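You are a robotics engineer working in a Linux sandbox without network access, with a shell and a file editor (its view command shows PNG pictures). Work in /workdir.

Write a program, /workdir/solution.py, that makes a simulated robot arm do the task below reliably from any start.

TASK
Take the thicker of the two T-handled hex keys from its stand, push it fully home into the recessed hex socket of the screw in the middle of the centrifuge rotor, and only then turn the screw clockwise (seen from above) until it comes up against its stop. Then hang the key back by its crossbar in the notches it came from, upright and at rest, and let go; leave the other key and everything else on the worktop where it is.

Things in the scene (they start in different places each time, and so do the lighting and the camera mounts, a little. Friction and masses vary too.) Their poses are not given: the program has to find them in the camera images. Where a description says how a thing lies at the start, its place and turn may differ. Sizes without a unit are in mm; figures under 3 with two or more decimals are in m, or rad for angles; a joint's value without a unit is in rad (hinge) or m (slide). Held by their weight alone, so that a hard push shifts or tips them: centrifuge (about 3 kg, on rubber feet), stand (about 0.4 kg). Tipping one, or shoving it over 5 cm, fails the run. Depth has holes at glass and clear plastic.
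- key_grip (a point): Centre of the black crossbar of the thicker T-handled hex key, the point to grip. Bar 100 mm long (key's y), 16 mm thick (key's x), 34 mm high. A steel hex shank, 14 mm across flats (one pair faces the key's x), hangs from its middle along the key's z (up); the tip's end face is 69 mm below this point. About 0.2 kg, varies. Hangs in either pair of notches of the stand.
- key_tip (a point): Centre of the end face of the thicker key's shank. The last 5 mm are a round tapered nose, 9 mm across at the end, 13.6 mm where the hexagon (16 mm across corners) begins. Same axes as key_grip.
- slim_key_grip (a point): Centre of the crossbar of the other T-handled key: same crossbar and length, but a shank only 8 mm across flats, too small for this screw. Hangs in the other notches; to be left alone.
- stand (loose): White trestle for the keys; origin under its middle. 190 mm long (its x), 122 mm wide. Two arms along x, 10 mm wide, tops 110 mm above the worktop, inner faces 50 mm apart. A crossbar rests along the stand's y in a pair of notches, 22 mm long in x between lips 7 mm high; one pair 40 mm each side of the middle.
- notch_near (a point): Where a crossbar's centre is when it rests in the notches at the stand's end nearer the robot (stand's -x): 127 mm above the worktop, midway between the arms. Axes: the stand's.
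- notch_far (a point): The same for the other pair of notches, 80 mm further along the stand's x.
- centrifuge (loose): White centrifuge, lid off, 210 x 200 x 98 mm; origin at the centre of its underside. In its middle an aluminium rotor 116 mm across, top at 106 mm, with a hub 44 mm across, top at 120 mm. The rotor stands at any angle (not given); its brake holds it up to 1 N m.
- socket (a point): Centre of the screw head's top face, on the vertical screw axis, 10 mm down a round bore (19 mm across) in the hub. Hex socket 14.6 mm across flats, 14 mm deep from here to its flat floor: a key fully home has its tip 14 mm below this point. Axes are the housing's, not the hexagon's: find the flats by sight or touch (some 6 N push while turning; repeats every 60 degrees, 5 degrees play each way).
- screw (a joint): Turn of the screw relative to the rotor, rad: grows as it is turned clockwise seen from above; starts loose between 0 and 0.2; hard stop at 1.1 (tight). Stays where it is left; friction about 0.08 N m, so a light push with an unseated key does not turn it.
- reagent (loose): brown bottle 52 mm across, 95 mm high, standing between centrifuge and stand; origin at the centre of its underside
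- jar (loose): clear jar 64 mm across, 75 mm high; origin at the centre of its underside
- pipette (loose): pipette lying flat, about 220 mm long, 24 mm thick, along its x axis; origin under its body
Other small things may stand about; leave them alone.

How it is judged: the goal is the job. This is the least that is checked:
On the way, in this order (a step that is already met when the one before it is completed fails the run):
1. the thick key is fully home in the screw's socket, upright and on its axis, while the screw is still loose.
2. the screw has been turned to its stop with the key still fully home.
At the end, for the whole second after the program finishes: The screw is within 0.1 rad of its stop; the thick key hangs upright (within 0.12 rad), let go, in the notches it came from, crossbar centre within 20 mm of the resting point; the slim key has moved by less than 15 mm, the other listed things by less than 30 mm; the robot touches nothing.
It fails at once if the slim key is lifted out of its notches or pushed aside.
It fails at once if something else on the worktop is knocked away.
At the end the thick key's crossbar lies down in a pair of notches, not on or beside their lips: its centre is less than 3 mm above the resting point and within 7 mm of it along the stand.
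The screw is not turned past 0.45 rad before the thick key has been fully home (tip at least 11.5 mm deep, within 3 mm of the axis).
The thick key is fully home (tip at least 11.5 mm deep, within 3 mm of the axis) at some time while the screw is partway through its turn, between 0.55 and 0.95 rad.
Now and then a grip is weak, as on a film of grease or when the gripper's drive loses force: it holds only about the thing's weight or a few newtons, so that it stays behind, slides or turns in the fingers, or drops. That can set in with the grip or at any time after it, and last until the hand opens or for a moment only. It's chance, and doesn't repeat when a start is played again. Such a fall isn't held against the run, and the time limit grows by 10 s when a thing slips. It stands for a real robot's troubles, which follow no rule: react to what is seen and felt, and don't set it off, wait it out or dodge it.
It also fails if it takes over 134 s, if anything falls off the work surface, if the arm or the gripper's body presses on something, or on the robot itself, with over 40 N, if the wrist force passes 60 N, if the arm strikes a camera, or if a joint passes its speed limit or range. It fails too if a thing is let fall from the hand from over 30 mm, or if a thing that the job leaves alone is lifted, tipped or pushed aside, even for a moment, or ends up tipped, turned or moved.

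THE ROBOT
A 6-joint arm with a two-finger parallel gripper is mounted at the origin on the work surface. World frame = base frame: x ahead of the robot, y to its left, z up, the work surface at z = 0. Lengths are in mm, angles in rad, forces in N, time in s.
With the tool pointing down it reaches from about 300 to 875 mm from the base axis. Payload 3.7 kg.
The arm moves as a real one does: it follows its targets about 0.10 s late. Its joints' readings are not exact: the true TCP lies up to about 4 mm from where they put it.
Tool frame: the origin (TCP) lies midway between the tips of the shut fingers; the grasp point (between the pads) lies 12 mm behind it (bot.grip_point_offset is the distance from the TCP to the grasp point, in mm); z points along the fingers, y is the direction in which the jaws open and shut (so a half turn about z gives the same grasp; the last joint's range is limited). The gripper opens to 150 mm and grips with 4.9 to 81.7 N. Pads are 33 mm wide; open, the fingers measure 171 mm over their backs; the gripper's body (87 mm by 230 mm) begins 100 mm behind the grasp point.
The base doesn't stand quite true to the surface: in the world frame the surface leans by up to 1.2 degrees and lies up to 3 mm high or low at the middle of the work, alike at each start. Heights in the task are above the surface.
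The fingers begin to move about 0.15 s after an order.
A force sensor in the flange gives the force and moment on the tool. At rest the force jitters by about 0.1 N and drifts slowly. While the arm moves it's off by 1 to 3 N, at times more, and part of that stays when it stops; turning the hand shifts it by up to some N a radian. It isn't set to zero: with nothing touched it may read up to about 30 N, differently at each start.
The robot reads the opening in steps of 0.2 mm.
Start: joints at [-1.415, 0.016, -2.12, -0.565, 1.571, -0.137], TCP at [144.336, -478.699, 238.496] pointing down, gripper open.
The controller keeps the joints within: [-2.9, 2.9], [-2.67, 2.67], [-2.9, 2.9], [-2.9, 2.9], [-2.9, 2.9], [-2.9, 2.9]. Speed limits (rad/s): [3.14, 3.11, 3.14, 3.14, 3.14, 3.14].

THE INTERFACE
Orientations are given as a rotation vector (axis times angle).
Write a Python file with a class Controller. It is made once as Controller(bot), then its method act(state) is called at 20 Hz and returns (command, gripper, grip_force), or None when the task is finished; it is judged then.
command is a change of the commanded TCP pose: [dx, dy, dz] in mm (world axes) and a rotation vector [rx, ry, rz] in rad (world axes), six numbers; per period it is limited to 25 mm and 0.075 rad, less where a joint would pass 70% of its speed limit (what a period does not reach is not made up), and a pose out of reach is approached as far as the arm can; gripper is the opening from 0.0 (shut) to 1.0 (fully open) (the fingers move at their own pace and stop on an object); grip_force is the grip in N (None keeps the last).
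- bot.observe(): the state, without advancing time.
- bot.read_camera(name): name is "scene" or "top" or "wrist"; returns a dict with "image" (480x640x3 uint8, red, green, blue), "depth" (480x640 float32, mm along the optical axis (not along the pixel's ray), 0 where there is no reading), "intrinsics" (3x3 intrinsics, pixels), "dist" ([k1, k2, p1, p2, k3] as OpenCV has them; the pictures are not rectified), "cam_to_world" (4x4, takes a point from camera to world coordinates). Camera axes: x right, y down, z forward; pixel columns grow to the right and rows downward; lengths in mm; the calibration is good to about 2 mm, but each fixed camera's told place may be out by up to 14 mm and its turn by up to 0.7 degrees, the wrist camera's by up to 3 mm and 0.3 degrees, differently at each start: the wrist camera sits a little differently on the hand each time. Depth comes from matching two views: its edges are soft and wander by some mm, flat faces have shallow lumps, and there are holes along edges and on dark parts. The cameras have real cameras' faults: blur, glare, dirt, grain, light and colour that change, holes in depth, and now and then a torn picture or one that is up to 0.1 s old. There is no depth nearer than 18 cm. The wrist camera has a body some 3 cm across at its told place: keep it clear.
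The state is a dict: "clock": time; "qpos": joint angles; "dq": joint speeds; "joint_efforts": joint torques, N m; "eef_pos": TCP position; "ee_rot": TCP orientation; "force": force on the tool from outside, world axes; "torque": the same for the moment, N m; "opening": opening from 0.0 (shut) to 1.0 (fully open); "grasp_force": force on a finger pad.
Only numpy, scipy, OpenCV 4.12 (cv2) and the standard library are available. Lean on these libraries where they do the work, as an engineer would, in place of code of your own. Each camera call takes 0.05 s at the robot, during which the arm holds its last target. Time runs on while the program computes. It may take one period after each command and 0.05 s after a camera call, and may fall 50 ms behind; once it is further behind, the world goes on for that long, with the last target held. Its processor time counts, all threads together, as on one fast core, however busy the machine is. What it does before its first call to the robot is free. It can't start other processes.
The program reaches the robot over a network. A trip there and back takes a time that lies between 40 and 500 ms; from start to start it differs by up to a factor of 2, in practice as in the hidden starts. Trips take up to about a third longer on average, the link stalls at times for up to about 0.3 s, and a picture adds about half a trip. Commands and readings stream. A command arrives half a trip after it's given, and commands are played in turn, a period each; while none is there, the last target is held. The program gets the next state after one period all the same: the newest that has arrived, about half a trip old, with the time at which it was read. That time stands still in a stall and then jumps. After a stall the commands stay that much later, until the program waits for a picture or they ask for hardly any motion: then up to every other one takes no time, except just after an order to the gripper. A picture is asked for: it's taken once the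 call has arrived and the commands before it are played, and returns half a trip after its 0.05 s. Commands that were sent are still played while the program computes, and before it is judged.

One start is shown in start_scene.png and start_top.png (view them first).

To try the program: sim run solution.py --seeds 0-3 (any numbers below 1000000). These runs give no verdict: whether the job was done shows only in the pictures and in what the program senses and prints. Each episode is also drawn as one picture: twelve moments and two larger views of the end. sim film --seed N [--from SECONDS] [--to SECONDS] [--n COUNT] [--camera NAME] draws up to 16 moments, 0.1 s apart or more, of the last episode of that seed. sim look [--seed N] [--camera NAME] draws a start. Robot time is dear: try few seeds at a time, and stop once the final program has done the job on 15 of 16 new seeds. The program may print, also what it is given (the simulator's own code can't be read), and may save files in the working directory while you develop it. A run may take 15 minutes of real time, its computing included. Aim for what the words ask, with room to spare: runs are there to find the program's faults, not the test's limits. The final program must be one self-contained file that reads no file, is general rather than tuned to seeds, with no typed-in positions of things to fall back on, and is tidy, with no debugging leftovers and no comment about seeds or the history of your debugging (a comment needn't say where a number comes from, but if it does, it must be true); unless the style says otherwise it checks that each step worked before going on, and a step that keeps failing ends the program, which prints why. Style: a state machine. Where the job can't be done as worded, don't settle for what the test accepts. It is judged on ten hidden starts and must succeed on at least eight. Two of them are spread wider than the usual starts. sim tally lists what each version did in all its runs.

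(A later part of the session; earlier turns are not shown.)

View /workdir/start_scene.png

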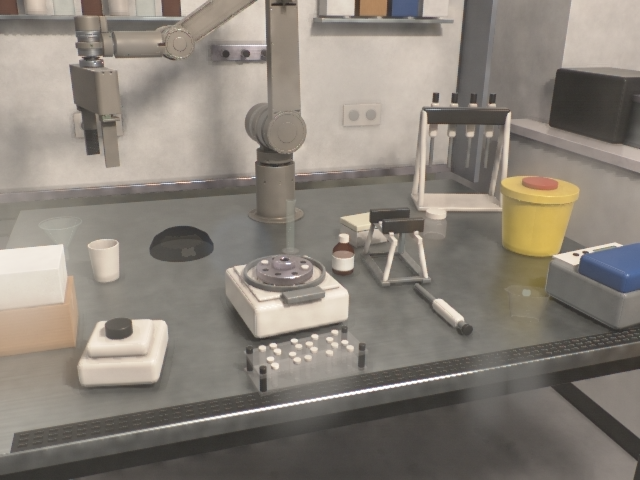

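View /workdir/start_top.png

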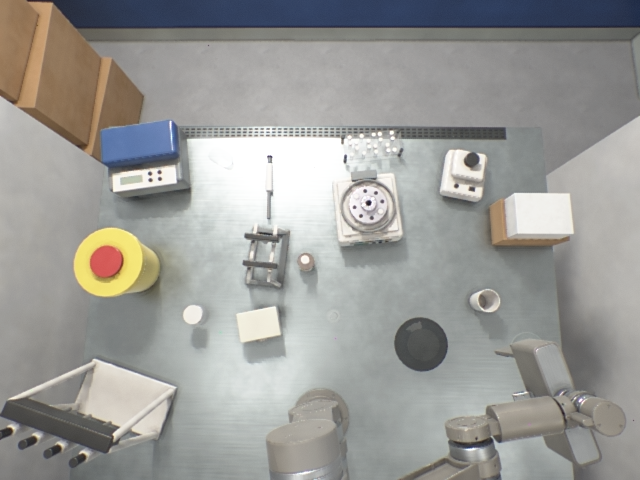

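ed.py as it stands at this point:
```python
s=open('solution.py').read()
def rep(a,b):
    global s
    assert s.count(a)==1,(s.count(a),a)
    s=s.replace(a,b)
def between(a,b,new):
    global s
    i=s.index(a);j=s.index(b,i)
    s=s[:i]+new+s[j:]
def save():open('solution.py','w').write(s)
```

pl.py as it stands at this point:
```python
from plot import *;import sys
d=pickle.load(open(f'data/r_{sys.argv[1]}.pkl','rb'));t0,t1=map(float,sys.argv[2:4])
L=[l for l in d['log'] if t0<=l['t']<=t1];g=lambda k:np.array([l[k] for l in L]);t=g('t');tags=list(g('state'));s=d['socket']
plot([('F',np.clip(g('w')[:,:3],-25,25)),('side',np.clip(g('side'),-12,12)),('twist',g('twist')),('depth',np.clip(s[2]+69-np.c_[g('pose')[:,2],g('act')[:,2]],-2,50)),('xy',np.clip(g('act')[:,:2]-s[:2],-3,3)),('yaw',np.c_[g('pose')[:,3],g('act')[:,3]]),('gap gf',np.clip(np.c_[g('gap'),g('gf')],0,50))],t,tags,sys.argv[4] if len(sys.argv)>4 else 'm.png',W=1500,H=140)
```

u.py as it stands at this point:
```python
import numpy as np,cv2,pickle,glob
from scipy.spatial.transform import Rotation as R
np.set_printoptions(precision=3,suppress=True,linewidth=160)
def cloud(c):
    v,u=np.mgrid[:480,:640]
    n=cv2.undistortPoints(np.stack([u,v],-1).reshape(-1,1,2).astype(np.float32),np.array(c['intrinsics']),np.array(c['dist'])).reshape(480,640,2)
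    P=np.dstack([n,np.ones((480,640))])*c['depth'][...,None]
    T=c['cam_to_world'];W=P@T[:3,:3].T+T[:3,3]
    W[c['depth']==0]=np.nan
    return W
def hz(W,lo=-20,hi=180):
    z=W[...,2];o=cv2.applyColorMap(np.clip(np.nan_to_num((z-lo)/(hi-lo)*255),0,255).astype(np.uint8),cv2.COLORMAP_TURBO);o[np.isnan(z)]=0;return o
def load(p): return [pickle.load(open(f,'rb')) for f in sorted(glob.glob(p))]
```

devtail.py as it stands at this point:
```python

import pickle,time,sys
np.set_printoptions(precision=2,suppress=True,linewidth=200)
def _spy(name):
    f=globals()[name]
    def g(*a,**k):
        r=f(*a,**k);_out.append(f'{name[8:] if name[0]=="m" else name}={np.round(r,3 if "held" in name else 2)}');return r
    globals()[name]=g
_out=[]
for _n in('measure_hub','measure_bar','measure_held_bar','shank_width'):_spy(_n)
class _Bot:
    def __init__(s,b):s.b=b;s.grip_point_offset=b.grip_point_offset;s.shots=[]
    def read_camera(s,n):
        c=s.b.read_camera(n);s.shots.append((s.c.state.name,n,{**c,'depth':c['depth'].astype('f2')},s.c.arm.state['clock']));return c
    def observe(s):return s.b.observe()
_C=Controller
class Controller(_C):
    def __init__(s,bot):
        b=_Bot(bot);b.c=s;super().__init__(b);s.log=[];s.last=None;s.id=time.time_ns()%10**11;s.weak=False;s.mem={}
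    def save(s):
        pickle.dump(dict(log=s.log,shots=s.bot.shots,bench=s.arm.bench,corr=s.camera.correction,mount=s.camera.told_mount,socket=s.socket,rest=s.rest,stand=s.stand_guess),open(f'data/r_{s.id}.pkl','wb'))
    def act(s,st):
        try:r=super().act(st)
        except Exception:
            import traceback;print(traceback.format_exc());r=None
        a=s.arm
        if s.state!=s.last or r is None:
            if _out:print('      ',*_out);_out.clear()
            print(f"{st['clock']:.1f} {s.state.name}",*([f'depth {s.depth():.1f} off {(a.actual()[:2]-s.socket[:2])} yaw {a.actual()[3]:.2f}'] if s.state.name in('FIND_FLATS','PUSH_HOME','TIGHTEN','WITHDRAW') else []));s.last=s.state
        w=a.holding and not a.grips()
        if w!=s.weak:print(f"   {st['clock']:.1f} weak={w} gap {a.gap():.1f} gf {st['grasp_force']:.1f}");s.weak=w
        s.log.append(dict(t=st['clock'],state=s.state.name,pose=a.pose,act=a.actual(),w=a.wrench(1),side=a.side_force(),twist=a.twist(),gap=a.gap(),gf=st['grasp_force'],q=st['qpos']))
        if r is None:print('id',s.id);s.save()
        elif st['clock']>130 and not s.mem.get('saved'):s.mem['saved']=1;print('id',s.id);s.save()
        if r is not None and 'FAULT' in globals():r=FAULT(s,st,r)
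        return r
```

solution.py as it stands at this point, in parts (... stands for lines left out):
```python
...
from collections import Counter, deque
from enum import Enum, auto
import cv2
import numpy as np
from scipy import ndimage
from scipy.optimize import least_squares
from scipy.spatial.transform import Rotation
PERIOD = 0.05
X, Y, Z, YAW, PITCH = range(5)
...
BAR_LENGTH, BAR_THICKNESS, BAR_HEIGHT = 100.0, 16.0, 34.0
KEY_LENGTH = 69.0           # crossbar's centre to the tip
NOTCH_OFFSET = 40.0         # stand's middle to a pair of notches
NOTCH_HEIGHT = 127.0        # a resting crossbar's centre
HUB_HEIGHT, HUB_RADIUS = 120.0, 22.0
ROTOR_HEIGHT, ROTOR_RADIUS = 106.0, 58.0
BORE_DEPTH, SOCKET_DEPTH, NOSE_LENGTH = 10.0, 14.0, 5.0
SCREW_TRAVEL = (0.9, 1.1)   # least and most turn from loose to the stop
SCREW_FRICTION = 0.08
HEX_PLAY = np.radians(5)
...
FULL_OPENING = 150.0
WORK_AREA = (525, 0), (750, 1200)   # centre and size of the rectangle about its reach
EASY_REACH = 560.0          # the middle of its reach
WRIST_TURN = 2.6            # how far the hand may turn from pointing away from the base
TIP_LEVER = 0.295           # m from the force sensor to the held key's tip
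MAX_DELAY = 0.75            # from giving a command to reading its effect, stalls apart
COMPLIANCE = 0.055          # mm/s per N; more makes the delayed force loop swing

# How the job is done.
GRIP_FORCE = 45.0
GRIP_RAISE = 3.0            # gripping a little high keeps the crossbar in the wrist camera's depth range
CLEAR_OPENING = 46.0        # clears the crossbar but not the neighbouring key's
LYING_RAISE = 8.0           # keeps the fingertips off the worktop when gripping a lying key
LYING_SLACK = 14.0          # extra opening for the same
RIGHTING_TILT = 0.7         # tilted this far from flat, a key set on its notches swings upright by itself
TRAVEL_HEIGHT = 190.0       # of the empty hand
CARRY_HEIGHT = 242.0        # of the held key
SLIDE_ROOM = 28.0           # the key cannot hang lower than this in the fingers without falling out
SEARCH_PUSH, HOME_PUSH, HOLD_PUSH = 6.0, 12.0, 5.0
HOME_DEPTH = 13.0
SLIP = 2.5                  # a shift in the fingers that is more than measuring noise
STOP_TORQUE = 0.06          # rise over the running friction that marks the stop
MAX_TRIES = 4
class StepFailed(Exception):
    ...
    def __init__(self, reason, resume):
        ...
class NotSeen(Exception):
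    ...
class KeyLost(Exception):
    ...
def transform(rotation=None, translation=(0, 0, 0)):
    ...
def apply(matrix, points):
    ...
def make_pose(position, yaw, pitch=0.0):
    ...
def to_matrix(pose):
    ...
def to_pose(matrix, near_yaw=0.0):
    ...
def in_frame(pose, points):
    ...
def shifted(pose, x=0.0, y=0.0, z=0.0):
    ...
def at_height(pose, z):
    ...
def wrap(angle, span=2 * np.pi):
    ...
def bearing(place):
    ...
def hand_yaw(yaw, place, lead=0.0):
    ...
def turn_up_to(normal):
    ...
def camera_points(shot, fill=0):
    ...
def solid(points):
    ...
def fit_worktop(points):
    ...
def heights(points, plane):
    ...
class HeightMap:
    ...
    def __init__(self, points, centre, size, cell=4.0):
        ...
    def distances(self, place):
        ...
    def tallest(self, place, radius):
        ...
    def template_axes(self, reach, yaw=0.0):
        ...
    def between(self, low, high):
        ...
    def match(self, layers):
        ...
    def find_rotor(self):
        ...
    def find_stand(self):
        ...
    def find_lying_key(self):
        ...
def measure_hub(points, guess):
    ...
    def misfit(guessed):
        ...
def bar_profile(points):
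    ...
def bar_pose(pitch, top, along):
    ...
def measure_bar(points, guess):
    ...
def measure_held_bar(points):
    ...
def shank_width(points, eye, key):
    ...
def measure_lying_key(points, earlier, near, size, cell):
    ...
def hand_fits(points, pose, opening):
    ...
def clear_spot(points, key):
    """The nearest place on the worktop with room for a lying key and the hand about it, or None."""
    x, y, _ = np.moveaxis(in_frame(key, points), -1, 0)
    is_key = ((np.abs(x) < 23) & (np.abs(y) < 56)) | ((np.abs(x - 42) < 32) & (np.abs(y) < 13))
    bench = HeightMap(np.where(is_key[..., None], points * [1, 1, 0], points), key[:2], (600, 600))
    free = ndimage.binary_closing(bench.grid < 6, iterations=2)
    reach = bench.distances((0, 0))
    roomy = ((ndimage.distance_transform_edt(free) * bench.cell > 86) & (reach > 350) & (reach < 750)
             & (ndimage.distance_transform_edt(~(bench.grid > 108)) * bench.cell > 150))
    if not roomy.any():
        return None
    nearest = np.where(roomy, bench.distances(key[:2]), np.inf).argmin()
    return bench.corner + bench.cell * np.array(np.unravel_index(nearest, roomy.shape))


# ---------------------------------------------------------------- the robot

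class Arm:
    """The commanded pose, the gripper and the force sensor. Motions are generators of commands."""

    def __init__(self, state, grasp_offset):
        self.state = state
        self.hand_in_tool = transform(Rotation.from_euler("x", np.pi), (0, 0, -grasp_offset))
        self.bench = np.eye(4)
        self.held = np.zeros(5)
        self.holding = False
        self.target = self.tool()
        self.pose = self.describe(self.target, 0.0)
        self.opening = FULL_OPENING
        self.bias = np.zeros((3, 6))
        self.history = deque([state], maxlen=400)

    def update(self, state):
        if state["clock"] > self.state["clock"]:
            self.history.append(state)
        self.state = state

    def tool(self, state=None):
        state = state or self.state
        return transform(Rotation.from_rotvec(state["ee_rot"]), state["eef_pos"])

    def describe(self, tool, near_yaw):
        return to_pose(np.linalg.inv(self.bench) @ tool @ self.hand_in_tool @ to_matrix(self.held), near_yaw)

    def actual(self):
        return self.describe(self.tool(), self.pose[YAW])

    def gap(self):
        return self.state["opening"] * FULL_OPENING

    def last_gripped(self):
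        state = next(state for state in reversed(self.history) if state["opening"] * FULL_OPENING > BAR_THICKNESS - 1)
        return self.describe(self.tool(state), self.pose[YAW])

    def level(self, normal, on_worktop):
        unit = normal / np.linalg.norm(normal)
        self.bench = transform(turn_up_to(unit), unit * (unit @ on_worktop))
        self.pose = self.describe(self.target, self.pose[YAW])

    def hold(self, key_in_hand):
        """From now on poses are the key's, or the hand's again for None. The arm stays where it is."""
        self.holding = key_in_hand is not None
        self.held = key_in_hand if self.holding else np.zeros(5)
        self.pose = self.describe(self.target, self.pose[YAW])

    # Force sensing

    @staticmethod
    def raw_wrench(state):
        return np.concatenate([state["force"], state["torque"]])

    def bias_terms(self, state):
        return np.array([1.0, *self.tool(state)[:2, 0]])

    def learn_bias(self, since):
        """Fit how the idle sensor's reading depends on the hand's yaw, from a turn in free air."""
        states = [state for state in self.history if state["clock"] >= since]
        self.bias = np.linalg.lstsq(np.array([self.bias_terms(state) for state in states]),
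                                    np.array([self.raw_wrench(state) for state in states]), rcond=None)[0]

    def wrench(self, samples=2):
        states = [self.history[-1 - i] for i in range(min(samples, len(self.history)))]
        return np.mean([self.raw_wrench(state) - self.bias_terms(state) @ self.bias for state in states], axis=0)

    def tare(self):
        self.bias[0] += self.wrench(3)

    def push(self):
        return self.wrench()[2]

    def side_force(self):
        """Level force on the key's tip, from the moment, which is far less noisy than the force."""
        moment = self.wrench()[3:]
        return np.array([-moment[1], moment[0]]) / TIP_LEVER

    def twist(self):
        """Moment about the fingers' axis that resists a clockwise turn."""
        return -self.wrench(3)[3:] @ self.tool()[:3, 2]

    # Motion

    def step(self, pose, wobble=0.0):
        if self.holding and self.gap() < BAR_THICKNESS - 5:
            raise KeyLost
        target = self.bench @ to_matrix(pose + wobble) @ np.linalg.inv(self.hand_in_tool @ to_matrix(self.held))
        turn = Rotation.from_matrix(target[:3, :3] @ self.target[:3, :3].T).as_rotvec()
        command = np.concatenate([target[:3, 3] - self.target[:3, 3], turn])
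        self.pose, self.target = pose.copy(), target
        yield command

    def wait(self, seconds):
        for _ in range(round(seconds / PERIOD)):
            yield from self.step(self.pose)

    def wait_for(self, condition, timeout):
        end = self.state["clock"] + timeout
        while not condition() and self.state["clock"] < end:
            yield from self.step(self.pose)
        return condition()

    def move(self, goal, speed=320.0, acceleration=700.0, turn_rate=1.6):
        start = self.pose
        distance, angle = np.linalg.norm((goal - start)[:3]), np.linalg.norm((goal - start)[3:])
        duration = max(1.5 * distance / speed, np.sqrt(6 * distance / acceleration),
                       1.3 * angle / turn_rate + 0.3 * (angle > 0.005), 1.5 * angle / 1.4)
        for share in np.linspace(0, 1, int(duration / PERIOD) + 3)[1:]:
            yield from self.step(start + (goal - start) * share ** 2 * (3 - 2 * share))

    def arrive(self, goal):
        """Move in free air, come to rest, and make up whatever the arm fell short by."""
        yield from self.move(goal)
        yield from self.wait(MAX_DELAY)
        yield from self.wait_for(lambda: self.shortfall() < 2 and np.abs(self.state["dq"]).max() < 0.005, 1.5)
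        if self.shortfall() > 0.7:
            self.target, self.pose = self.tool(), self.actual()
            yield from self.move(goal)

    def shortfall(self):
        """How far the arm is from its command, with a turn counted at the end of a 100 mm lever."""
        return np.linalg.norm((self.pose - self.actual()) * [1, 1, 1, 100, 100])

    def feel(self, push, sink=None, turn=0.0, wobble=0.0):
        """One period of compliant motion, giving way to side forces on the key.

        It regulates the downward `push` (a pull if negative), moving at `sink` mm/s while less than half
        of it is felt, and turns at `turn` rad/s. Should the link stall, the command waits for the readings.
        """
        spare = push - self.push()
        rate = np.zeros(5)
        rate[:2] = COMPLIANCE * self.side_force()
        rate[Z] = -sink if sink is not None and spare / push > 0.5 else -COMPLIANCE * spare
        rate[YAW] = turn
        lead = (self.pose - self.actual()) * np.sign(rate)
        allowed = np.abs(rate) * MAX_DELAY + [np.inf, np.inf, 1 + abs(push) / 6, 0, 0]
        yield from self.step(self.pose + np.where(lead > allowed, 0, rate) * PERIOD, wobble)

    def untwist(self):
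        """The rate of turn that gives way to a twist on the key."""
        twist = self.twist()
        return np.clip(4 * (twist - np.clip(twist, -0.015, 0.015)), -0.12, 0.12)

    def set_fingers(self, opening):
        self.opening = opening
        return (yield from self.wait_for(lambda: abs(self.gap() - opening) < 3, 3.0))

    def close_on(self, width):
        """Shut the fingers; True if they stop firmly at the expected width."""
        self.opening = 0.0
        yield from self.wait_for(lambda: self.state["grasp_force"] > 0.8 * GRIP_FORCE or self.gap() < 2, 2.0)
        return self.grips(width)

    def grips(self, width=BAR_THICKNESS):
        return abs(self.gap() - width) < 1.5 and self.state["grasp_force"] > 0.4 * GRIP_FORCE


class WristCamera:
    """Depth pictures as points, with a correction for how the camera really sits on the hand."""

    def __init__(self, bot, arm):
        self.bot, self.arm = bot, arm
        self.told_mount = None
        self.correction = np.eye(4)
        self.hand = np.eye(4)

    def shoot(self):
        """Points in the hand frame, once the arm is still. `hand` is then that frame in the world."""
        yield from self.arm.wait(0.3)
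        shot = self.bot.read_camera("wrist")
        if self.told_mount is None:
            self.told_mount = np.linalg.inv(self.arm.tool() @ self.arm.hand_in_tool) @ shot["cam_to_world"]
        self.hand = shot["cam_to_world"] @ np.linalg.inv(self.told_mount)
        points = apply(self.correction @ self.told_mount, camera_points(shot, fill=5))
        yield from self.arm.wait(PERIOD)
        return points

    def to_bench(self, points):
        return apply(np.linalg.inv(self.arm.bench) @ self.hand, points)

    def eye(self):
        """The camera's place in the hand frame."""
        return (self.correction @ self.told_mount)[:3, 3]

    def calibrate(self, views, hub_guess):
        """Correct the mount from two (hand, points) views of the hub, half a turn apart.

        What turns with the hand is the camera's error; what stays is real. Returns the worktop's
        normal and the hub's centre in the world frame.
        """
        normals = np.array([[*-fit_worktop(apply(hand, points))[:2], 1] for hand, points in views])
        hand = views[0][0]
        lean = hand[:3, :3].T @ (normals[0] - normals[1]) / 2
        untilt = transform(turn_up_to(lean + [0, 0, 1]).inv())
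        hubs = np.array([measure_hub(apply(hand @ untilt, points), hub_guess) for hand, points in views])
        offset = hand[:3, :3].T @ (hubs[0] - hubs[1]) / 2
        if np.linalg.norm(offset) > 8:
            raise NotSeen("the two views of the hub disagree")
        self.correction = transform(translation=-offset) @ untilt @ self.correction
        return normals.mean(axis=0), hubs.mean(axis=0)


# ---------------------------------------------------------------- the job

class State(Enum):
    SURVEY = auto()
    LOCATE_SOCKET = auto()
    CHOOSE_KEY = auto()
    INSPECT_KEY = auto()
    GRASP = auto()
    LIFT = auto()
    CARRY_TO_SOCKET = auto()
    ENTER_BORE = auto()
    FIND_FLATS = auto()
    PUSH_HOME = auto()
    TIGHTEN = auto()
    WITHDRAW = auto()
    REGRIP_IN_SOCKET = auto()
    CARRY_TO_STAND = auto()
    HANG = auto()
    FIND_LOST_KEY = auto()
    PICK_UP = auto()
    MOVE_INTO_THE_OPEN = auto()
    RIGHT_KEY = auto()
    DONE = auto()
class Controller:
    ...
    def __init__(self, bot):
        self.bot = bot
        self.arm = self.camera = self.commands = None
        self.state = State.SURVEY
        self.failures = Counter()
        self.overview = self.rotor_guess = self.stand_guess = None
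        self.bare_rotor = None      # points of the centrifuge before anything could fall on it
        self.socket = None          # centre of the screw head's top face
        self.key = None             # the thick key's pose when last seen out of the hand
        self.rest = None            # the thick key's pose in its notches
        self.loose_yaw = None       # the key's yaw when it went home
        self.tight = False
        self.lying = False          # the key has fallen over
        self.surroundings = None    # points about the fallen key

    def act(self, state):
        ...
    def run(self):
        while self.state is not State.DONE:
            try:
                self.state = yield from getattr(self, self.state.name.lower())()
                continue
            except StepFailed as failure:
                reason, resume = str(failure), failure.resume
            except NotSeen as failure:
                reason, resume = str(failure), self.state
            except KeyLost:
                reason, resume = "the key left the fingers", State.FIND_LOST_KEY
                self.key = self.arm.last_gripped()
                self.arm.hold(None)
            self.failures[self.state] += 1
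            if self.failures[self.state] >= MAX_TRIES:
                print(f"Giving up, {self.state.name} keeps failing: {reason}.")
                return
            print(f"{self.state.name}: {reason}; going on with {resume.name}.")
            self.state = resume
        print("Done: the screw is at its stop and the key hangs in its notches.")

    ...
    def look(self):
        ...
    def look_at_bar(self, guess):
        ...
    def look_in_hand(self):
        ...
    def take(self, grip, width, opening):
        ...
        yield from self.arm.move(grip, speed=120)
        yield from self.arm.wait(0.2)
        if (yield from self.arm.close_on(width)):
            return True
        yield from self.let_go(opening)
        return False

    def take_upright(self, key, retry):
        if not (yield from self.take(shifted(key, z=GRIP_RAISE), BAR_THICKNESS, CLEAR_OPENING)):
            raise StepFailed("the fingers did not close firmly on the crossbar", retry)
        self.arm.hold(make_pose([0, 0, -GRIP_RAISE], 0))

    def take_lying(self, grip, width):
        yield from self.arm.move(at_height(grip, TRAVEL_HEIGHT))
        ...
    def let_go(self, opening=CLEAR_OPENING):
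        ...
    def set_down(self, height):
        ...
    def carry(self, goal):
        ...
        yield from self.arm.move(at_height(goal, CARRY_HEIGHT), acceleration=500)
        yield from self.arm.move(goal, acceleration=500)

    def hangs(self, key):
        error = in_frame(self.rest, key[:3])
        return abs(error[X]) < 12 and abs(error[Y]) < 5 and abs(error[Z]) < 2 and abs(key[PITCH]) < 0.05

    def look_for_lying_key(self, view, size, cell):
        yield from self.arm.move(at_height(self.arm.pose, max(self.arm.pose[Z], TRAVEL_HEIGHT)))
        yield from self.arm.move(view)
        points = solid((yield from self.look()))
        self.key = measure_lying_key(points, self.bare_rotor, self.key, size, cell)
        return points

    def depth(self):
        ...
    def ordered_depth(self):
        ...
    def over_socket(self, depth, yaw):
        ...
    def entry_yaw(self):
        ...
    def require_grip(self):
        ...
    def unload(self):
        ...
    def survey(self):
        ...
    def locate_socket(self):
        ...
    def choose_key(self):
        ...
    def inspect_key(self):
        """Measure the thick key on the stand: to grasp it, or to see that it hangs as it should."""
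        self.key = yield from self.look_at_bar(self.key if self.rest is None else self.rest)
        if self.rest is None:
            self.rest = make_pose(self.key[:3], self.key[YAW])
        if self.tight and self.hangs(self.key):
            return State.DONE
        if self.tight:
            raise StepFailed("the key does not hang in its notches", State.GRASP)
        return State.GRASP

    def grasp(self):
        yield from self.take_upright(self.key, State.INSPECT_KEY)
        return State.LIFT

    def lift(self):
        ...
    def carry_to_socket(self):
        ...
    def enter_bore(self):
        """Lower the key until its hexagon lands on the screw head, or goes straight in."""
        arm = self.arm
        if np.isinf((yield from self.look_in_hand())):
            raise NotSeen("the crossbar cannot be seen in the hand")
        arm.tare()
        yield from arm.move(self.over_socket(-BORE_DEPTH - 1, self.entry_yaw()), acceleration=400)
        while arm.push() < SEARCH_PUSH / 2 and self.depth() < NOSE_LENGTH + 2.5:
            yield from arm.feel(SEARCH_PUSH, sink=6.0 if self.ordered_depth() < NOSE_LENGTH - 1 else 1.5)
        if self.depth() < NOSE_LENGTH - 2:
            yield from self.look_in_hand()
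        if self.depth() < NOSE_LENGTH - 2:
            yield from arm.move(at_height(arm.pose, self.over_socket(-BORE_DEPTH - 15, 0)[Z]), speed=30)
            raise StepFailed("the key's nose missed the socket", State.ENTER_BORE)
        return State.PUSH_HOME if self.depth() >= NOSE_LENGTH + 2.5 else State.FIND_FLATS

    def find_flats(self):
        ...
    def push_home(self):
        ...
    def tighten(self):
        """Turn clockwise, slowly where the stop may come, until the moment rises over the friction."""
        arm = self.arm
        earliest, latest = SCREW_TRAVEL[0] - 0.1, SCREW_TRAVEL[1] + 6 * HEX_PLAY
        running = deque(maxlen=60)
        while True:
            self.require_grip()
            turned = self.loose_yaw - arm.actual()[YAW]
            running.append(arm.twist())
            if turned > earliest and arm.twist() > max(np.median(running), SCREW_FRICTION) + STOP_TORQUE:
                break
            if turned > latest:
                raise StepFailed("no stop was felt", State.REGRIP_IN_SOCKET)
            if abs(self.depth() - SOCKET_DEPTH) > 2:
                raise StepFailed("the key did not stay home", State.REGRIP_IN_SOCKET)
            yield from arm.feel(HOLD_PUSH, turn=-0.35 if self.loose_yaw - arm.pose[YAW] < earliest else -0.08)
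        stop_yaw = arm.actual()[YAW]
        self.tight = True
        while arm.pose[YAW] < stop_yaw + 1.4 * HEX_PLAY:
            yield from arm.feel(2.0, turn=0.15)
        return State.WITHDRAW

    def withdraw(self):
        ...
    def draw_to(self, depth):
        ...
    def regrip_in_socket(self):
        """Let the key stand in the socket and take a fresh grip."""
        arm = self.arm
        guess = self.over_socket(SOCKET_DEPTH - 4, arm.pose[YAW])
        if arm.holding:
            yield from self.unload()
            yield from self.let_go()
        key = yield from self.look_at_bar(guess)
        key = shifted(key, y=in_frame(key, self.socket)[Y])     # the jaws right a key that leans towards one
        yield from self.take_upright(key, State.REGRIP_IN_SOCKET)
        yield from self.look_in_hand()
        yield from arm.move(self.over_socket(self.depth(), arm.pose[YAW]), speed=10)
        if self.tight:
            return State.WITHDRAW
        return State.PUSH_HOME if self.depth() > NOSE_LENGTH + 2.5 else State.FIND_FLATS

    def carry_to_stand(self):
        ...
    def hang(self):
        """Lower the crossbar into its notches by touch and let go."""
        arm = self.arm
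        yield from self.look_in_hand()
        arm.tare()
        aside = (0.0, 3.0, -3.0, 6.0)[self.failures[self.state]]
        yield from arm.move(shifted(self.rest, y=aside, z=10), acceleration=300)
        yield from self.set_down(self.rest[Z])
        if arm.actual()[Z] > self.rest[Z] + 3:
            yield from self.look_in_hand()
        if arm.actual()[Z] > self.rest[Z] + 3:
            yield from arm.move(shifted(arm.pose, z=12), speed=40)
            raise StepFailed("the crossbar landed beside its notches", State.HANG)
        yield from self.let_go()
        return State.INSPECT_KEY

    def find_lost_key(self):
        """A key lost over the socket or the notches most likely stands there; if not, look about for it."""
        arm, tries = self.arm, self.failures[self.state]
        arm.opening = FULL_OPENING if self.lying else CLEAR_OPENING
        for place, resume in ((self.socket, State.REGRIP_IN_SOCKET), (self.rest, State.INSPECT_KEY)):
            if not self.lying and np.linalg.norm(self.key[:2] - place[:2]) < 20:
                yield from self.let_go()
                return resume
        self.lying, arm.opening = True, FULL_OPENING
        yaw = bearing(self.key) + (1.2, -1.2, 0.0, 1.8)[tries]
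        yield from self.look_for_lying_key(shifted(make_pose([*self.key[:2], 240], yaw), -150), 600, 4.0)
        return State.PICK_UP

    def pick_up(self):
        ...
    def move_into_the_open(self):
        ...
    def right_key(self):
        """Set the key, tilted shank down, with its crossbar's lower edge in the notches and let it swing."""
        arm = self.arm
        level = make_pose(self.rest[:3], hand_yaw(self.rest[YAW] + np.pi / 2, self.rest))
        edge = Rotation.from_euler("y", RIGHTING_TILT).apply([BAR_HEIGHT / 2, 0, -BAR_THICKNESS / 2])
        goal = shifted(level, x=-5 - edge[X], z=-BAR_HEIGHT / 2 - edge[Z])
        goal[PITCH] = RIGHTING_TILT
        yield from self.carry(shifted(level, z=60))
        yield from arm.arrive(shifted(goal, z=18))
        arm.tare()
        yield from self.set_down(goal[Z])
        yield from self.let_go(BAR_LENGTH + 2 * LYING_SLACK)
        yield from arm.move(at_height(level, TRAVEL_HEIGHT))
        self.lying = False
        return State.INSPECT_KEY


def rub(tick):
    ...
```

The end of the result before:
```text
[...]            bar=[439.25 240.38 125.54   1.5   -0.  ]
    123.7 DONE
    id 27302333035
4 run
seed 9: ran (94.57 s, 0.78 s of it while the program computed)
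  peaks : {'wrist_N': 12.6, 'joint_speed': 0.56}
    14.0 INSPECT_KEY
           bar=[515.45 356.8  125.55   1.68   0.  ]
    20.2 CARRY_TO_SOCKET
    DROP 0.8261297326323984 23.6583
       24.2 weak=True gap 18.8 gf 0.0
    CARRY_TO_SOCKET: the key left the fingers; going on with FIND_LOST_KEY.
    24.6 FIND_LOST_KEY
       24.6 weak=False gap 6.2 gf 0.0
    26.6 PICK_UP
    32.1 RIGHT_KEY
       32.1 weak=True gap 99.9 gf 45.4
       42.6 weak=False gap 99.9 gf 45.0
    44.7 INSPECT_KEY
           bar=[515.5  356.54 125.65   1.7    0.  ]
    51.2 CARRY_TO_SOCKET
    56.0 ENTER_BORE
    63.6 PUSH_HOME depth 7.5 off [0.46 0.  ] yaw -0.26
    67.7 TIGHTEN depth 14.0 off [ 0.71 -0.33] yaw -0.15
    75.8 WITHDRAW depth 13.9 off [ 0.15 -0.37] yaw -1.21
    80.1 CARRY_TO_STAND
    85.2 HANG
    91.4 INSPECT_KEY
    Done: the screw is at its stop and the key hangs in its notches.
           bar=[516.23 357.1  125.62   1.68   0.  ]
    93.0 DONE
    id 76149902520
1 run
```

```bash
cd /workdir; python3 - <<'E'
from ed import *
between("        running = deque(maxlen=60)","        stop_yaw = ",'''        latest = max(latest, self.loose_yaw - arm.pose[YAW] + 6 * HEX_PLAY)
        running, end = deque(maxlen=60), arm.state["clock"] + 20
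        while True:
            self.require_grip()
            turned = self.loose_yaw - arm.actual()[YAW]
            running.append(arm.twist())
            if turned > earliest and arm.twist() > max(np.median(running), SCREW_FRICTION) + STOP_TORQUE:
                break
            if turned > latest or arm.state["clock"] > end:
                raise StepFailed("no stop was felt", State.REGRIP_IN_SOCKET)
            if abs(self.depth() - SOCKET_DEPTH) > 2:
                raise StepFailed("the key did not stay home", State.REGRIP_IN_SOCKET)
            yield from arm.feel(HOLD_PUSH, turn=-0.35 if self.loose_yaw - arm.pose[YAW] < earliest else -0.08)
''')
save()
E
sed -i 's/        try:r=super().act(st)/        if s.mem.get("hide") and st["grasp_force"]>1:st={**st,"grasp_force":45.}\n        try:r=super().act(st)/' devtail.py
cat > f_gen.py <<'E'
def FAULT(s,st,r):
    m=s.mem;state,delay,kind=SC
    if s.state.name==state:m.setdefault('t0',st['clock'])
    if 't0' in m and 'n' not in m and st['clock']>=m['t0']+delay:m['n']=0;print('FAULT',SC,st['clock'])
    if 'n' in m and not m.get('over'):
        m['n']+=1
        if kind=='open':
            if m['n']<10:return r[0],0.13,r[2]
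        elif r[1]>0:m['over']=1;m['hide']=0
        else:
            m['hide']=kind=='grease';return r[0],r[1],4.9
    return r
E
cat > inj.sh <<'E'
# seed state delay kind
(cat solution.py devtail.py f_gen.py; echo "SC=('$2',$3,'$4')") > dev_$1.py
sim run dev_$1.py --seeds $1 | grep -vE "drawn|^ +[0-9.]+ (SURVEY|LOCATE|CHOOSE)|printed|hub=|shank| run$" | sed 's/(forces.*limit)//' > inj_$1.txt
E
sim film --seed 7 --from 54 --to 71 --n 16
bash inj.sh 13 ENTER_BORE 3 drive; bash inj.sh 16 ENTER_BORE 3 grease; bash inj.sh 14 WITHDRAW 0.2 open; bash inj.sh 15 TIGHTEN 7 drive; cat inj_1[3-6].txt
```

```text
picture: /workdir/pics/part_0_7.png
seed 13: ran (76.82 s, 0.2 s of it while the program computed)
  peaks : {'wrist_N': 13.54, 'joint_speed': 0.43}
    14.2 INSPECT_KEY
           bar=[475.81 303.12 125.95   0.74   0.  ]
    16.6 GRASP
    19.5 LIFT
           held_bar=[ 0.06  0.   -2.52  0.    0.  ]
    21.1 CARRY_TO_SOCKET
    25.2 ENTER_BORE
    FAULT ('ENTER_BORE', 3, 'drive') 28.225
       28.7 weak=True gap 15.9 gf 4.9
           held_bar=[ 0.49  0.   -2.57  0.    0.  ]
    31.8 FIND_FLATS depth 5.3 off [0.42 0.05] yaw 0.11
    FIND_FLATS: the grip has gone weak; going on with REGRIP_IN_SOCKET.
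    32.1 REGRIP_IN_SOCKET
       33.1 weak=False gap 15.9 gf 4.9
           bar=[ 572.33 -112.94  170.01    0.12   -0.29] held_bar=[-1.11  0.   -2.77  0.   -0.  ]
    42.6 FIND_FLATS depth 5.7 off [-0.63 -0.34] yaw 0.12
    45.4 PUSH_HOME depth 6.7 off [-0.14  0.3 ] yaw 0.46
           held_bar=[-1.19  0.   -2.73  0.    0.  ]
    49.6 TIGHTEN depth 14.0 off [ 0.62 -0.28] yaw 0.58
    58.0 WITHDRAW depth 13.8 off [-0.02 -0.12] yaw -0.49
           held_bar=[-1.58  0.   -2.79  0.   -0.  ]
    62.4 CARRY_TO_STAND
    66.7 HANG
           held_bar=[-1.1   0.   -2.77  0.   -0.  ]
    73.3 INSPECT_KEY
    Done: the screw is at its stop and the key hangs in its notches.
           bar=[476.26 303.21 125.95   0.74   0.  ]
    75.1 DONE
    id 33202964177
seed 14: ran (76.33 s, 0.18 s of it while the program computed)
  peaks : {'wrist_N': 12.88, 'joint_speed': 0.43}
    13.8 INSPECT_KEY
           bar=[431.75 122.97 125.91   1.85   0.  ]
    16.1 GRASP
    19.0 LIFT
           held_bar=[-0.28  0.   -3.55  0.    0.  ]
    20.7 CARRY_TO_SOCKET
    24.6 ENTER_BORE
           held_bar=[ 0.4   0.   -3.46  0.    0.  ]
    32.2 PUSH_HOME depth 7.5 off [ 0.21 -0.07] yaw -0.08
           held_bar=[ 0.31  0.   -3.51  0.    0.  ]
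    36.5 TIGHTEN depth 14.7 off [ 0.68 -0.38] yaw -0.09
    45.7 WITHDRAW depth 14.7 off [ 0.18 -0.52] yaw -1.25
    FAULT ('WITHDRAW', 0.2, 'open') 45.925
       46.7 weak=True gap 17.9 gf 0.0
       47.1 weak=False gap 15.9 gf 45.0
    WITHDRAW: the key stayed behind; going on with REGRIP_IN_SOCKET.
           held_bar=[ 0.14  0.   -7.64  0.    0.  ]
    48.2 REGRIP_IN_SOCKET
           bar=[ 534.55 -215.05  164.8    -1.17    0.  ] held_bar=[ 0.67  0.   -3.35  0.    0.  ]
    56.3 WITHDRAW depth 14.2 off [0.05 0.05] yaw -1.17
           held_bar=[ 1.2   0.   -3.36  0.    0.  ]
    60.7 CARRY_TO_STAND
    65.9 HANG
           held_bar=[ 1.19  0.   -3.32  0.    0.  ]
    73.0 INSPECT_KEY
    Done: the screw is at its stop and the key hangs in its notches.
           bar=[433.07 122.98 125.91   1.85   0.  ]
    74.7 DONE
    id 19102332082
seed 15: ran (75.17 s, 0.21 s of it while the program computed)
  peaks : {'wrist_N': 10.11, 'joint_speed': 0.43}
    14.5 INSPECT_KEY
           bar=[391.66 281.02 125.71   1.94   0.  ]
    16.8 GRASP
    19.4 LIFT
           held_bar=[ 0.02  0.   -2.5   0.    0.  ]
    20.9 CARRY_TO_SOCKET
    25.1 ENTER_BORE
           held_bar=[-0.54  0.   -2.5   0.    0.  ]
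    31.9 FIND_FLATS depth 7.1 off [0.24 0.17] yaw 0.15
    32.8 PUSH_HOME depth 8.8 off [0.56 0.18] yaw 0.18
           held_bar=[-0.13  0.   -2.53  0.    0.01]
    36.2 TIGHTEN depth 13.8 off [1.13 0.17] yaw 0.27
    FAULT ('TIGHTEN', 7, 'drive') 43.2
    TIGHTEN: the grip has gone weak; going on with REGRIP_IN_SOCKET.
    43.6 REGRIP_IN_SOCKET
       43.6 weak=True gap 15.9 gf 5.3
       44.6 weak=False gap 15.9 gf 4.9
           bar=[ 647.66 -100.46  164.89   -0.8    -0.  ] held_bar=[ 0.95  0.   -2.27  0.   -0.  ]
    51.3 PUSH_HOME depth 13.4 off [ 0.6  -0.31] yaw -0.80
           held_bar=[ 0.85  0.   -2.19  0.    0.  ]
    53.6 TIGHTEN depth 13.8 off [ 0.58 -0.04] yaw -0.80
    56.8 WITHDRAW depth 13.8 off [ 0.53 -0.11] yaw -0.88
           held_bar=[ 0.93  0.   -2.26  0.   -0.01]
    60.9 CARRY_TO_STAND
    65.9 HANG
           held_bar=[ 1.02  0.   -2.24  0.   -0.  ]
    71.9 INSPECT_KEY
    Done: the screw is at its stop and the key hangs in its notches.
           bar=[392.72 281.43 125.63   1.94   0.  ]
    73.6 DONE
    id 19510299107
seed 16: ran (73.28 s, 0.36 s of it while the program computed)
  peaks : {'wrist_N': 10.62, 'joint_speed': 0.43}
    14.8 INSPECT_KEY
           bar=[468.24 292.01 125.85   1.48  -0.  ]
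    17.2 GRASP
    20.4 LIFT
           held_bar=[ 0.15  0.   -2.2   0.    0.  ]
    22.2 CARRY_TO_SOCKET
    26.3 ENTER_BORE
    FAULT ('ENTER_BORE', 3, 'grease') 29.3
           held_bar=[ 0.32  0.   -2.2   0.    0.  ]
    32.8 FIND_FLATS depth 4.9 off [ 0.52 -0.02] yaw -0.01
    37.1 PUSH_HOME depth 6.6 off [0.86 0.46] yaw 0.43
           held_bar=[ 0.29  0.   -1.6   0.    0.01]
    42.0 TIGHTEN depth 13.7 off [1.06 0.31] yaw 0.49
    53.9 WITHDRAW depth 13.6 off [-0.15  0.18] yaw -0.87
           held_bar=[ 0.5   0.   -1.59  0.   -0.  ]
    58.1 CARRY_TO_STAND
    62.6 HANG
           held_bar=[ 0.53  0.   -1.56  0.   -0.01]
    69.5 INSPECT_KEY
    Done: the screw is at its stop and the key hangs in its notches.
           bar=[469.08 291.62 125.82   1.48   0.  ]
    71.5 DONE
    id 26647862324
```

View /workdir/pics/part_0_7.png

```bash
cd /workdir; python3 pl.py 19510299107 35 61 m0.png; python3 pl.py 33202964177 30 60 m1.png; python3 - <<'E'
from u import *
for f in sorted(glob.glob('data/r_*'),key=lambda f:__import__('os').path.getmtime(f))[3:]:
    L=pickle.load(open(f,'rb'))['log'];g=lambda k,S:np.array([l[k] for l in L if l['state'] in S])
    if len(g('t',['TIGHTEN']))==0:continue
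    tw=g('twist',['FIND_FLATS','PUSH_HOME','ENTER_BORE'])[25:];t=g('twist',['TIGHTEN']);y=g('act',['TIGHTEN'])[:,3];w=g('twist',['WITHDRAW'])
    eng=np.argmax(t>.05)
    print(f[7:-4],'pre %.2f %.2f'%(tw.min(),tw.max()),'run %.3f peak %.2f'%(np.median(t),t.max()),'turn %.2f engaged %.2f'%(y[0]-y.min(),y[eng]-y.min()),'back min %.2f'%min(w.min(),t[-20:].min()),'pull %.1f'%g('w',['WITHDRAW'])[:,2].min(),'q6',g('q',['TIGHTEN','FIND_FLATS','GRASP','CHOOSE_KEY'])[:,5].min().round(2))
E
```

View /workdir/m0.png

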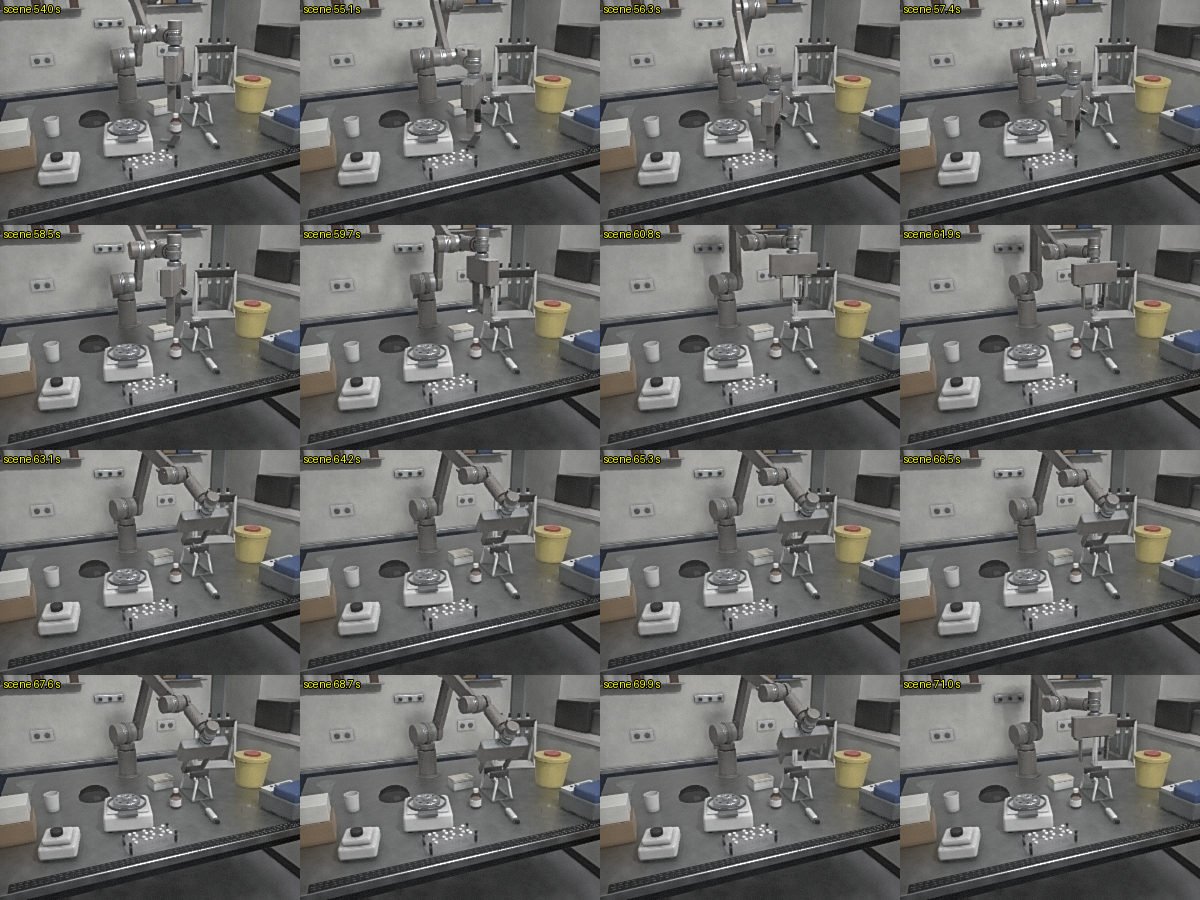

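```text
80296039618 pre -0.01 0.03 run 0.083 peak 0.19 turn 1.22 engaged 1.16 back min -0.00 pull -2.2 q6 -1.72
80296837869 pre -0.10 0.00 run 0.066 peak 0.16 turn 1.38 engaged 1.09 back min -0.03 pull -2.3 q6 -1.69
80405263683 pre -0.08 0.03 run 0.097 peak 0.23 turn 1.39 engaged 1.08 back min 0.02 pull -2.3 q6 -1.7
80286705679 pre -0.03 0.01 run 0.080 peak 0.20 turn 1.15 engaged 1.09 back min -0.01 pull -1.5 q6 -1.67
62012313777 pre -0.01 0.02 run 0.078 peak 0.16 turn 1.10 engaged 1.04 back min -0.01 pull -1.3 q6 -1.71
55571065354 pre -0.01 0.01 run 0.085 peak 0.20 turn 1.24 engaged 1.05 back min -0.00 pull -2.4 q6 -1.7
60142054434 pre -0.02 0.03 run 0.073 peak 0.17 turn 1.16 engaged 1.14 back min -0.02 pull -1.8 q6 -1.7
61715575230 pre -0.06 0.01 run 0.085 peak 0.20 turn 1.32 engaged 1.02 back min -0.01 pull -2.0 q6 -1.72
34944816344 pre -0.02 0.04 run 0.102 peak 0.21 turn 1.14 engaged 1.09 back min 0.01 pull -2.5 q6 -1.68
34944808424 pre -0.01 0.03 run 0.086 peak 0.18 turn 1.26 engaged 1.18 back min -0.01 pull -2.1 q6 -1.67
34944173305 pre -0.02 0.01 run 0.077 peak 0.18 turn 1.24 engaged 0.99 back min -0.02 pull -2.0 q6 -1.88
34976937748 pre -0.02 0.03 run 0.084 peak 0.18 turn 1.16 engaged 1.12 back min -0.01 pull -1.4 q6 -2.0
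21263945115 pre -0.03 0.01 run 0.077 peak 0.17 turn 1.30 engaged 1.04 back min -0.01 pull -1.1 q6 -1.78
16933875858 pre -0.02 0.02 run 0.090 peak 0.20 turn 1.34 engaged 1.26 back min -0.00 pull -2.2 q6 -1.69
18845256422 pre -0.07 0.01 run 0.061 peak 0.18 turn 1.46 engaged 1.18 back min -0.03 pull -2.1 q6 -1.7
18818194644 pre -0.07 0.02 run 0.089 peak 0.19 turn 1.36 engaged 1.14 back min -0.00 pull -1.4 q6 -1.7
11034483955 pre -0.03 0.00 run 0.071 peak 0.16 turn 1.24 engaged 1.10 back min -0.02 pull -2.0 q6 -2.01
9709741717 pre -0.03 0.03 run 0.086 peak 0.18 turn 1.06 engaged 1.04 back min -0.01 pull -2.6 q6 -1.71
8750447427 pre -0.01 0.02 run 0.087 peak 0.19 turn 1.36 engaged 1.20 back min -0.00 pull -1.9 q6 -1.68
12554459457 pre -0.01 0.03 run 0.087 peak 0.19 turn 1.37 engaged 1.10 back min -0.00 pull -2.7 q6 -1.7
27301223676 pre -0.03 0.02 run 0.077 peak 0.19 turn 1.32 engaged 1.06 back min -0.01 pull -1.5 q6 -1.7
27299052102 pre -0.01 0.04 run 0.082 peak 0.19 turn 1.26 engaged 1.20 back min -0.00 pull -1.7 q6 -1.72
27299200082 pre -0.06 0.02 run 0.074 peak 0.19 turn 1.32 engaged 1.10 back min -0.00 pull -2.7 q6 -1.69
27302333035 pre -0.03 0.01 run 0.082 peak 0.19 turn 1.24 engaged 1.09 back min -0.00 pull -3.1 q6 -1.68
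76149902520 pre -0.01 0.04 run 0.080 peak 0.18 turn 1.16 engaged 1.12 back min -0.01 pull -1.3 q6 -1.7
33202964177 pre -0.03 0.02 run 0.081 peak 0.17 turn 1.16 engaged 1.00 back min 0.00 pull -1.7 q6 -1.68
26647862324 pre -0.03 0.02 run 0.086 peak 0.19 turn 1.43 engaged 1.17 back min -0.01 pull -1.6 q6 -1.69
19102332082 pre -0.02 0.01 run 0.079 peak 0.19 turn 1.24 engaged 1.01 back min -0.01 pull -1.6 q6 -1.88
19510299107 pre -0.01 0.04 run 0.087 peak 0.18 turn 1.23 engaged 1.19 back min 0.00 pull -2.3 q6 -1.68
```

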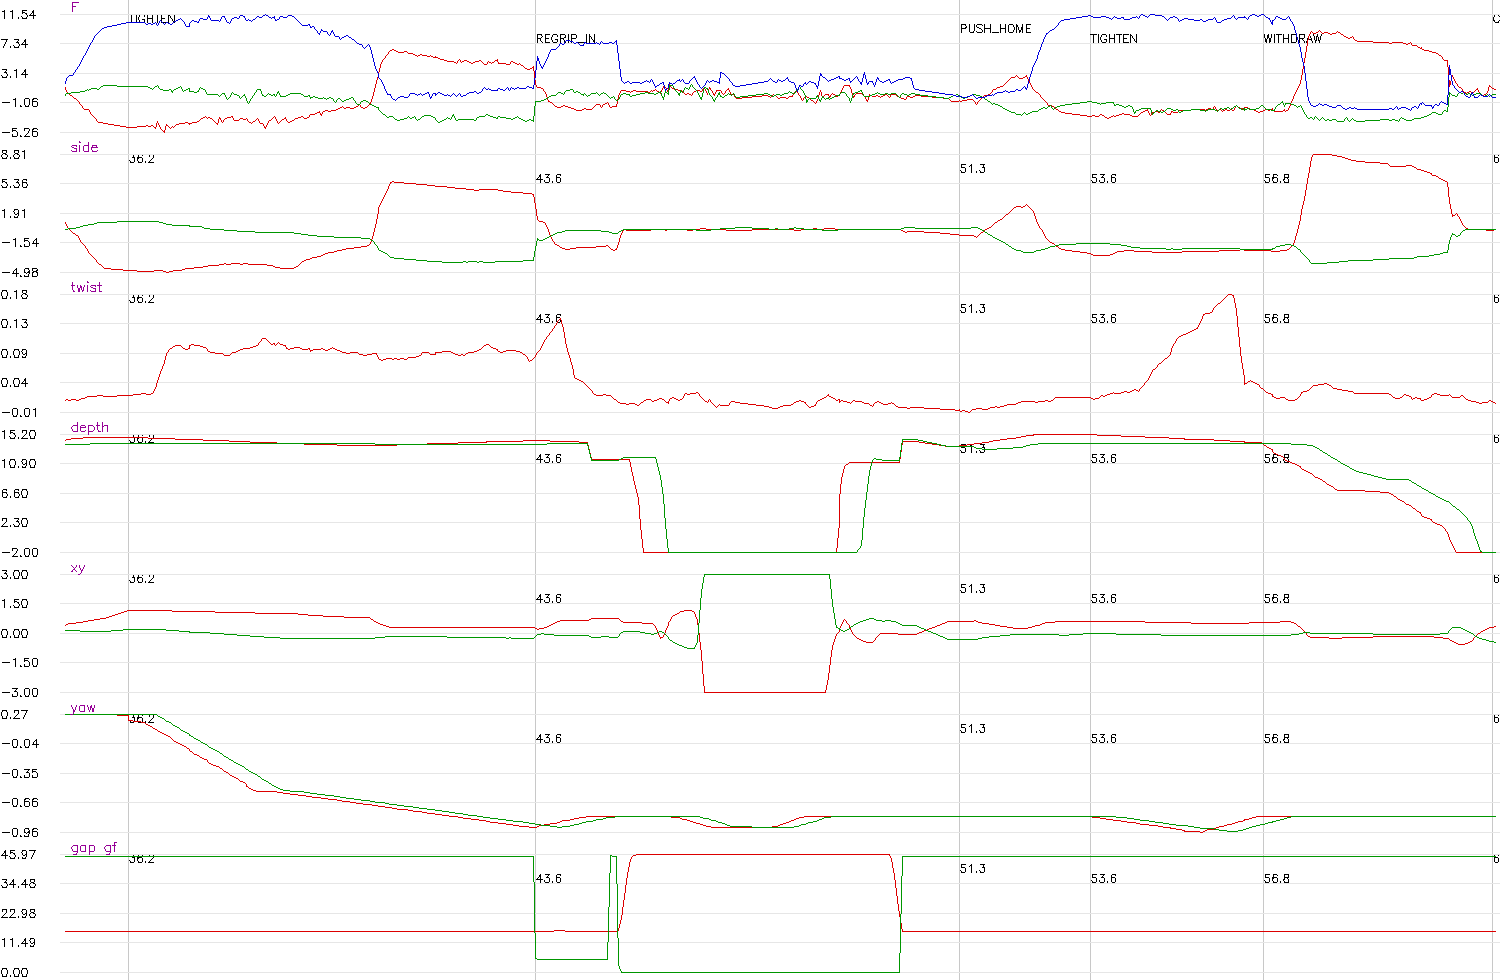

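```bash
cd /workdir; python3 - <<'E'
from ed import *
between("        yield from self.arm.wait(0.3)\n        shot","    def to_bench",'''        yield from self.arm.wait(0.4)
        shot = self.bot.read_camera("wrist")
        yield from self.arm.wait(PERIOD)
        if self.told_mount is None:
            self.told_mount = np.linalg.inv(self.arm.tool() @ self.arm.hand_in_tool) @ shot["cam_to_world"]
        self.hand = shot["cam_to_world"] @ np.linalg.inv(self.told_mount)
        return apply(self.correction @ self.told_mount, camera_points(shot, fill=5))

''')
rep("""        self.bias[0] += self.wrench(3)""","""        yield from self.wait(0.25)
        self.bias[0] += self.wrench(4)""")
import ed
ed.s=ed.s.replace("        arm.tare()","        yield from arm.tare()")
rep("""    def take_upright(self, key, retry):
        if not (yield from self.take(shifted(key, z=GRIP_RAISE), BAR_THICKNESS, CLEAR_OPENING)):""","""    def take_upright(self, key, opening, retry):
        if not (yield from self.take(shifted(key, z=GRIP_RAISE), BAR_THICKNESS, opening)):""")
rep("take_upright(self.key, State","take_upright(self.key, CLEAR_OPENING, State")
rep("take_upright(key, State","take_upright(key, SOCKET_OPENING, State")
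rep("LYING_RAISE = ","SOCKET_OPENING = 76.0       # clears a key that leans in the bore\nLYING_RAISE = ")
rep("# clears the crossbar but not the neighbouring key's","# clears the crossbar and stays clear of the other key")
rep("""        self.key = yield from self.look_at_bar(self.key if self.rest is None else self.rest)
        if self.rest is None:
            self.rest = make_pose(self.key[:3], self.key[YAW])
""","""        if self.rest is None:
            self.key = yield from self.look_at_bar(self.key)
            self.rest = make_pose(self.key[:3], self.key[YAW])
        else:
            yield from self.look_for_standing_key(self.rest)
""")
rep("""    def look_for_lying_key(""",'''    def look_for_standing_key(self, guess):
        """Measure a key that was left upright; if it is not there, it must have fallen over."""
        for _ in range(2):
            try:
                self.key = yield from self.look_at_bar(guess)
                return
            except NotSeen:
                self.key = guess
        raise StepFailed("the key is not where it was left", State.FIND_FALLEN_KEY)

    def look_for_lying_key(''')
rep("""        key = yield from self.look_at_bar(guess)
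        key = shifted(key, y=in_frame(key, self.socket)[Y])     # the jaws right a key that leans towards one
""","""        yield from self.look_for_standing_key(guess)
        key = shifted(self.key, y=in_frame(self.key, self.socket)[Y])   # the jaws right a key leaning their way
""")
between("    def find_lost_key","        yield from self.look_for_lying_key(shifted",'''    def lost_key(self):
        """A key lost over the socket or the notches most likely stands there; elsewhere it has fallen over."""
        yield from self.let_go()
        for place, resume in ((self.socket, State.REGRIP_IN_SOCKET), (self.rest, State.INSPECT_KEY)):
            if np.linalg.norm(self.key[:2] - place[:2]) < 25:
                return resume
        return State.FIND_FALLEN_KEY

    def find_fallen_key(self):
        self.arm.opening = FULL_OPENING
        yaw = bearing(self.key) + (1.2, -1.2, 0.0, 1.8)[self.failures[self.state]]
''')
rep('"the key left the fingers", State.FIND_LOST_KEY','"the key left the fingers", State.LOST_KEY')
rep("    FIND_LOST_KEY = auto()\n","    LOST_KEY = auto()\n    FIND_FALLEN_KEY = auto()\n")
ed.s=ed.s.replace("FIND_LOST_KEY","FIND_FALLEN_KEY")
rep("        self.lying = False          # the key has fallen over\n","")
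rep("        self.lying = False\n","")
save()
E
python3 - <<'E'
from u import *;import solution as S,time
for d in load('data/s0*'):
  for k in('top','scene'):
    h=S.HeightMap(S.apply(d[k]['cam_to_world'],S.camera_points(d[k])),*S.WORK_AREA);m=h.match;sc=[]
    h.match=lambda l:(lambda r:(sc.append(r[0]),(1,r[1]) if len(l)==3 else (r[0]+1,r[1]))[1])(m(l))
    print(k,h.find_rotor(),h.find_stand(),round(sc[0],2),round(max(sc[1:]),2))
E
```

```text
top [ 502. -104.] (array([566., 224.]), np.float64(0.0)) 0.88 0.92
scene [ 518. -124.] (array([586., 200.]), np.float64(0.0)) 0.65 0.79
top [ 534. -260.] (array([422., 248.]), np.float64(0.4188790204786391)) 0.88 0.93
scene [ 530. -260.] (array([418., 248.]), np.float64(0.4188790204786391)) 0.7 0.63
top [ 526. -304.] (array([550., 284.]), np.float64(-0.20943951023931956)) 0.95 0.88
scene [ 534. -296.] (array([550., 288.]), np.float64(-0.20943951023931956)) 0.71 0.73
top [ 526. -296.] (array([638., 224.]), np.float64(-0.3141592653589793)) 0.86 0.85
scene [ 522. -296.] (array([630., 216.]), np.float64(-0.3141592653589793)) 0.72 0.69
top [ 438. -108.] (array([586., 280.]), np.float64(-0.3141592653589793)) 0.94 0.91
scene [ 446. -116.] (array([586., 276.]), np.float64(-0.20943951023931956)) 0.62 0.78
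top [602. -52.] (array([494., 320.]), np.float64(-0.4188790204786391)) 0.9 0.92
scene [610. -60.] (array([506., 316.]), np.float64(-0.4188790204786391)) 0.72 0.75
top [ 446. -272.] (array([430., 360.]), np.float64(0.0)) 0.83 0.95
scene [ 454. -280.] (array([430., 348.]), np.float64(0.0)) 0.66 0.76
top [ 638. -172.] (array([478., 236.]), np.float64(0.0)) 0.87 0.95
scene [ 638. -160.] (array([486., 252.]), np.float64(0.0)) 0.76 0.71
```

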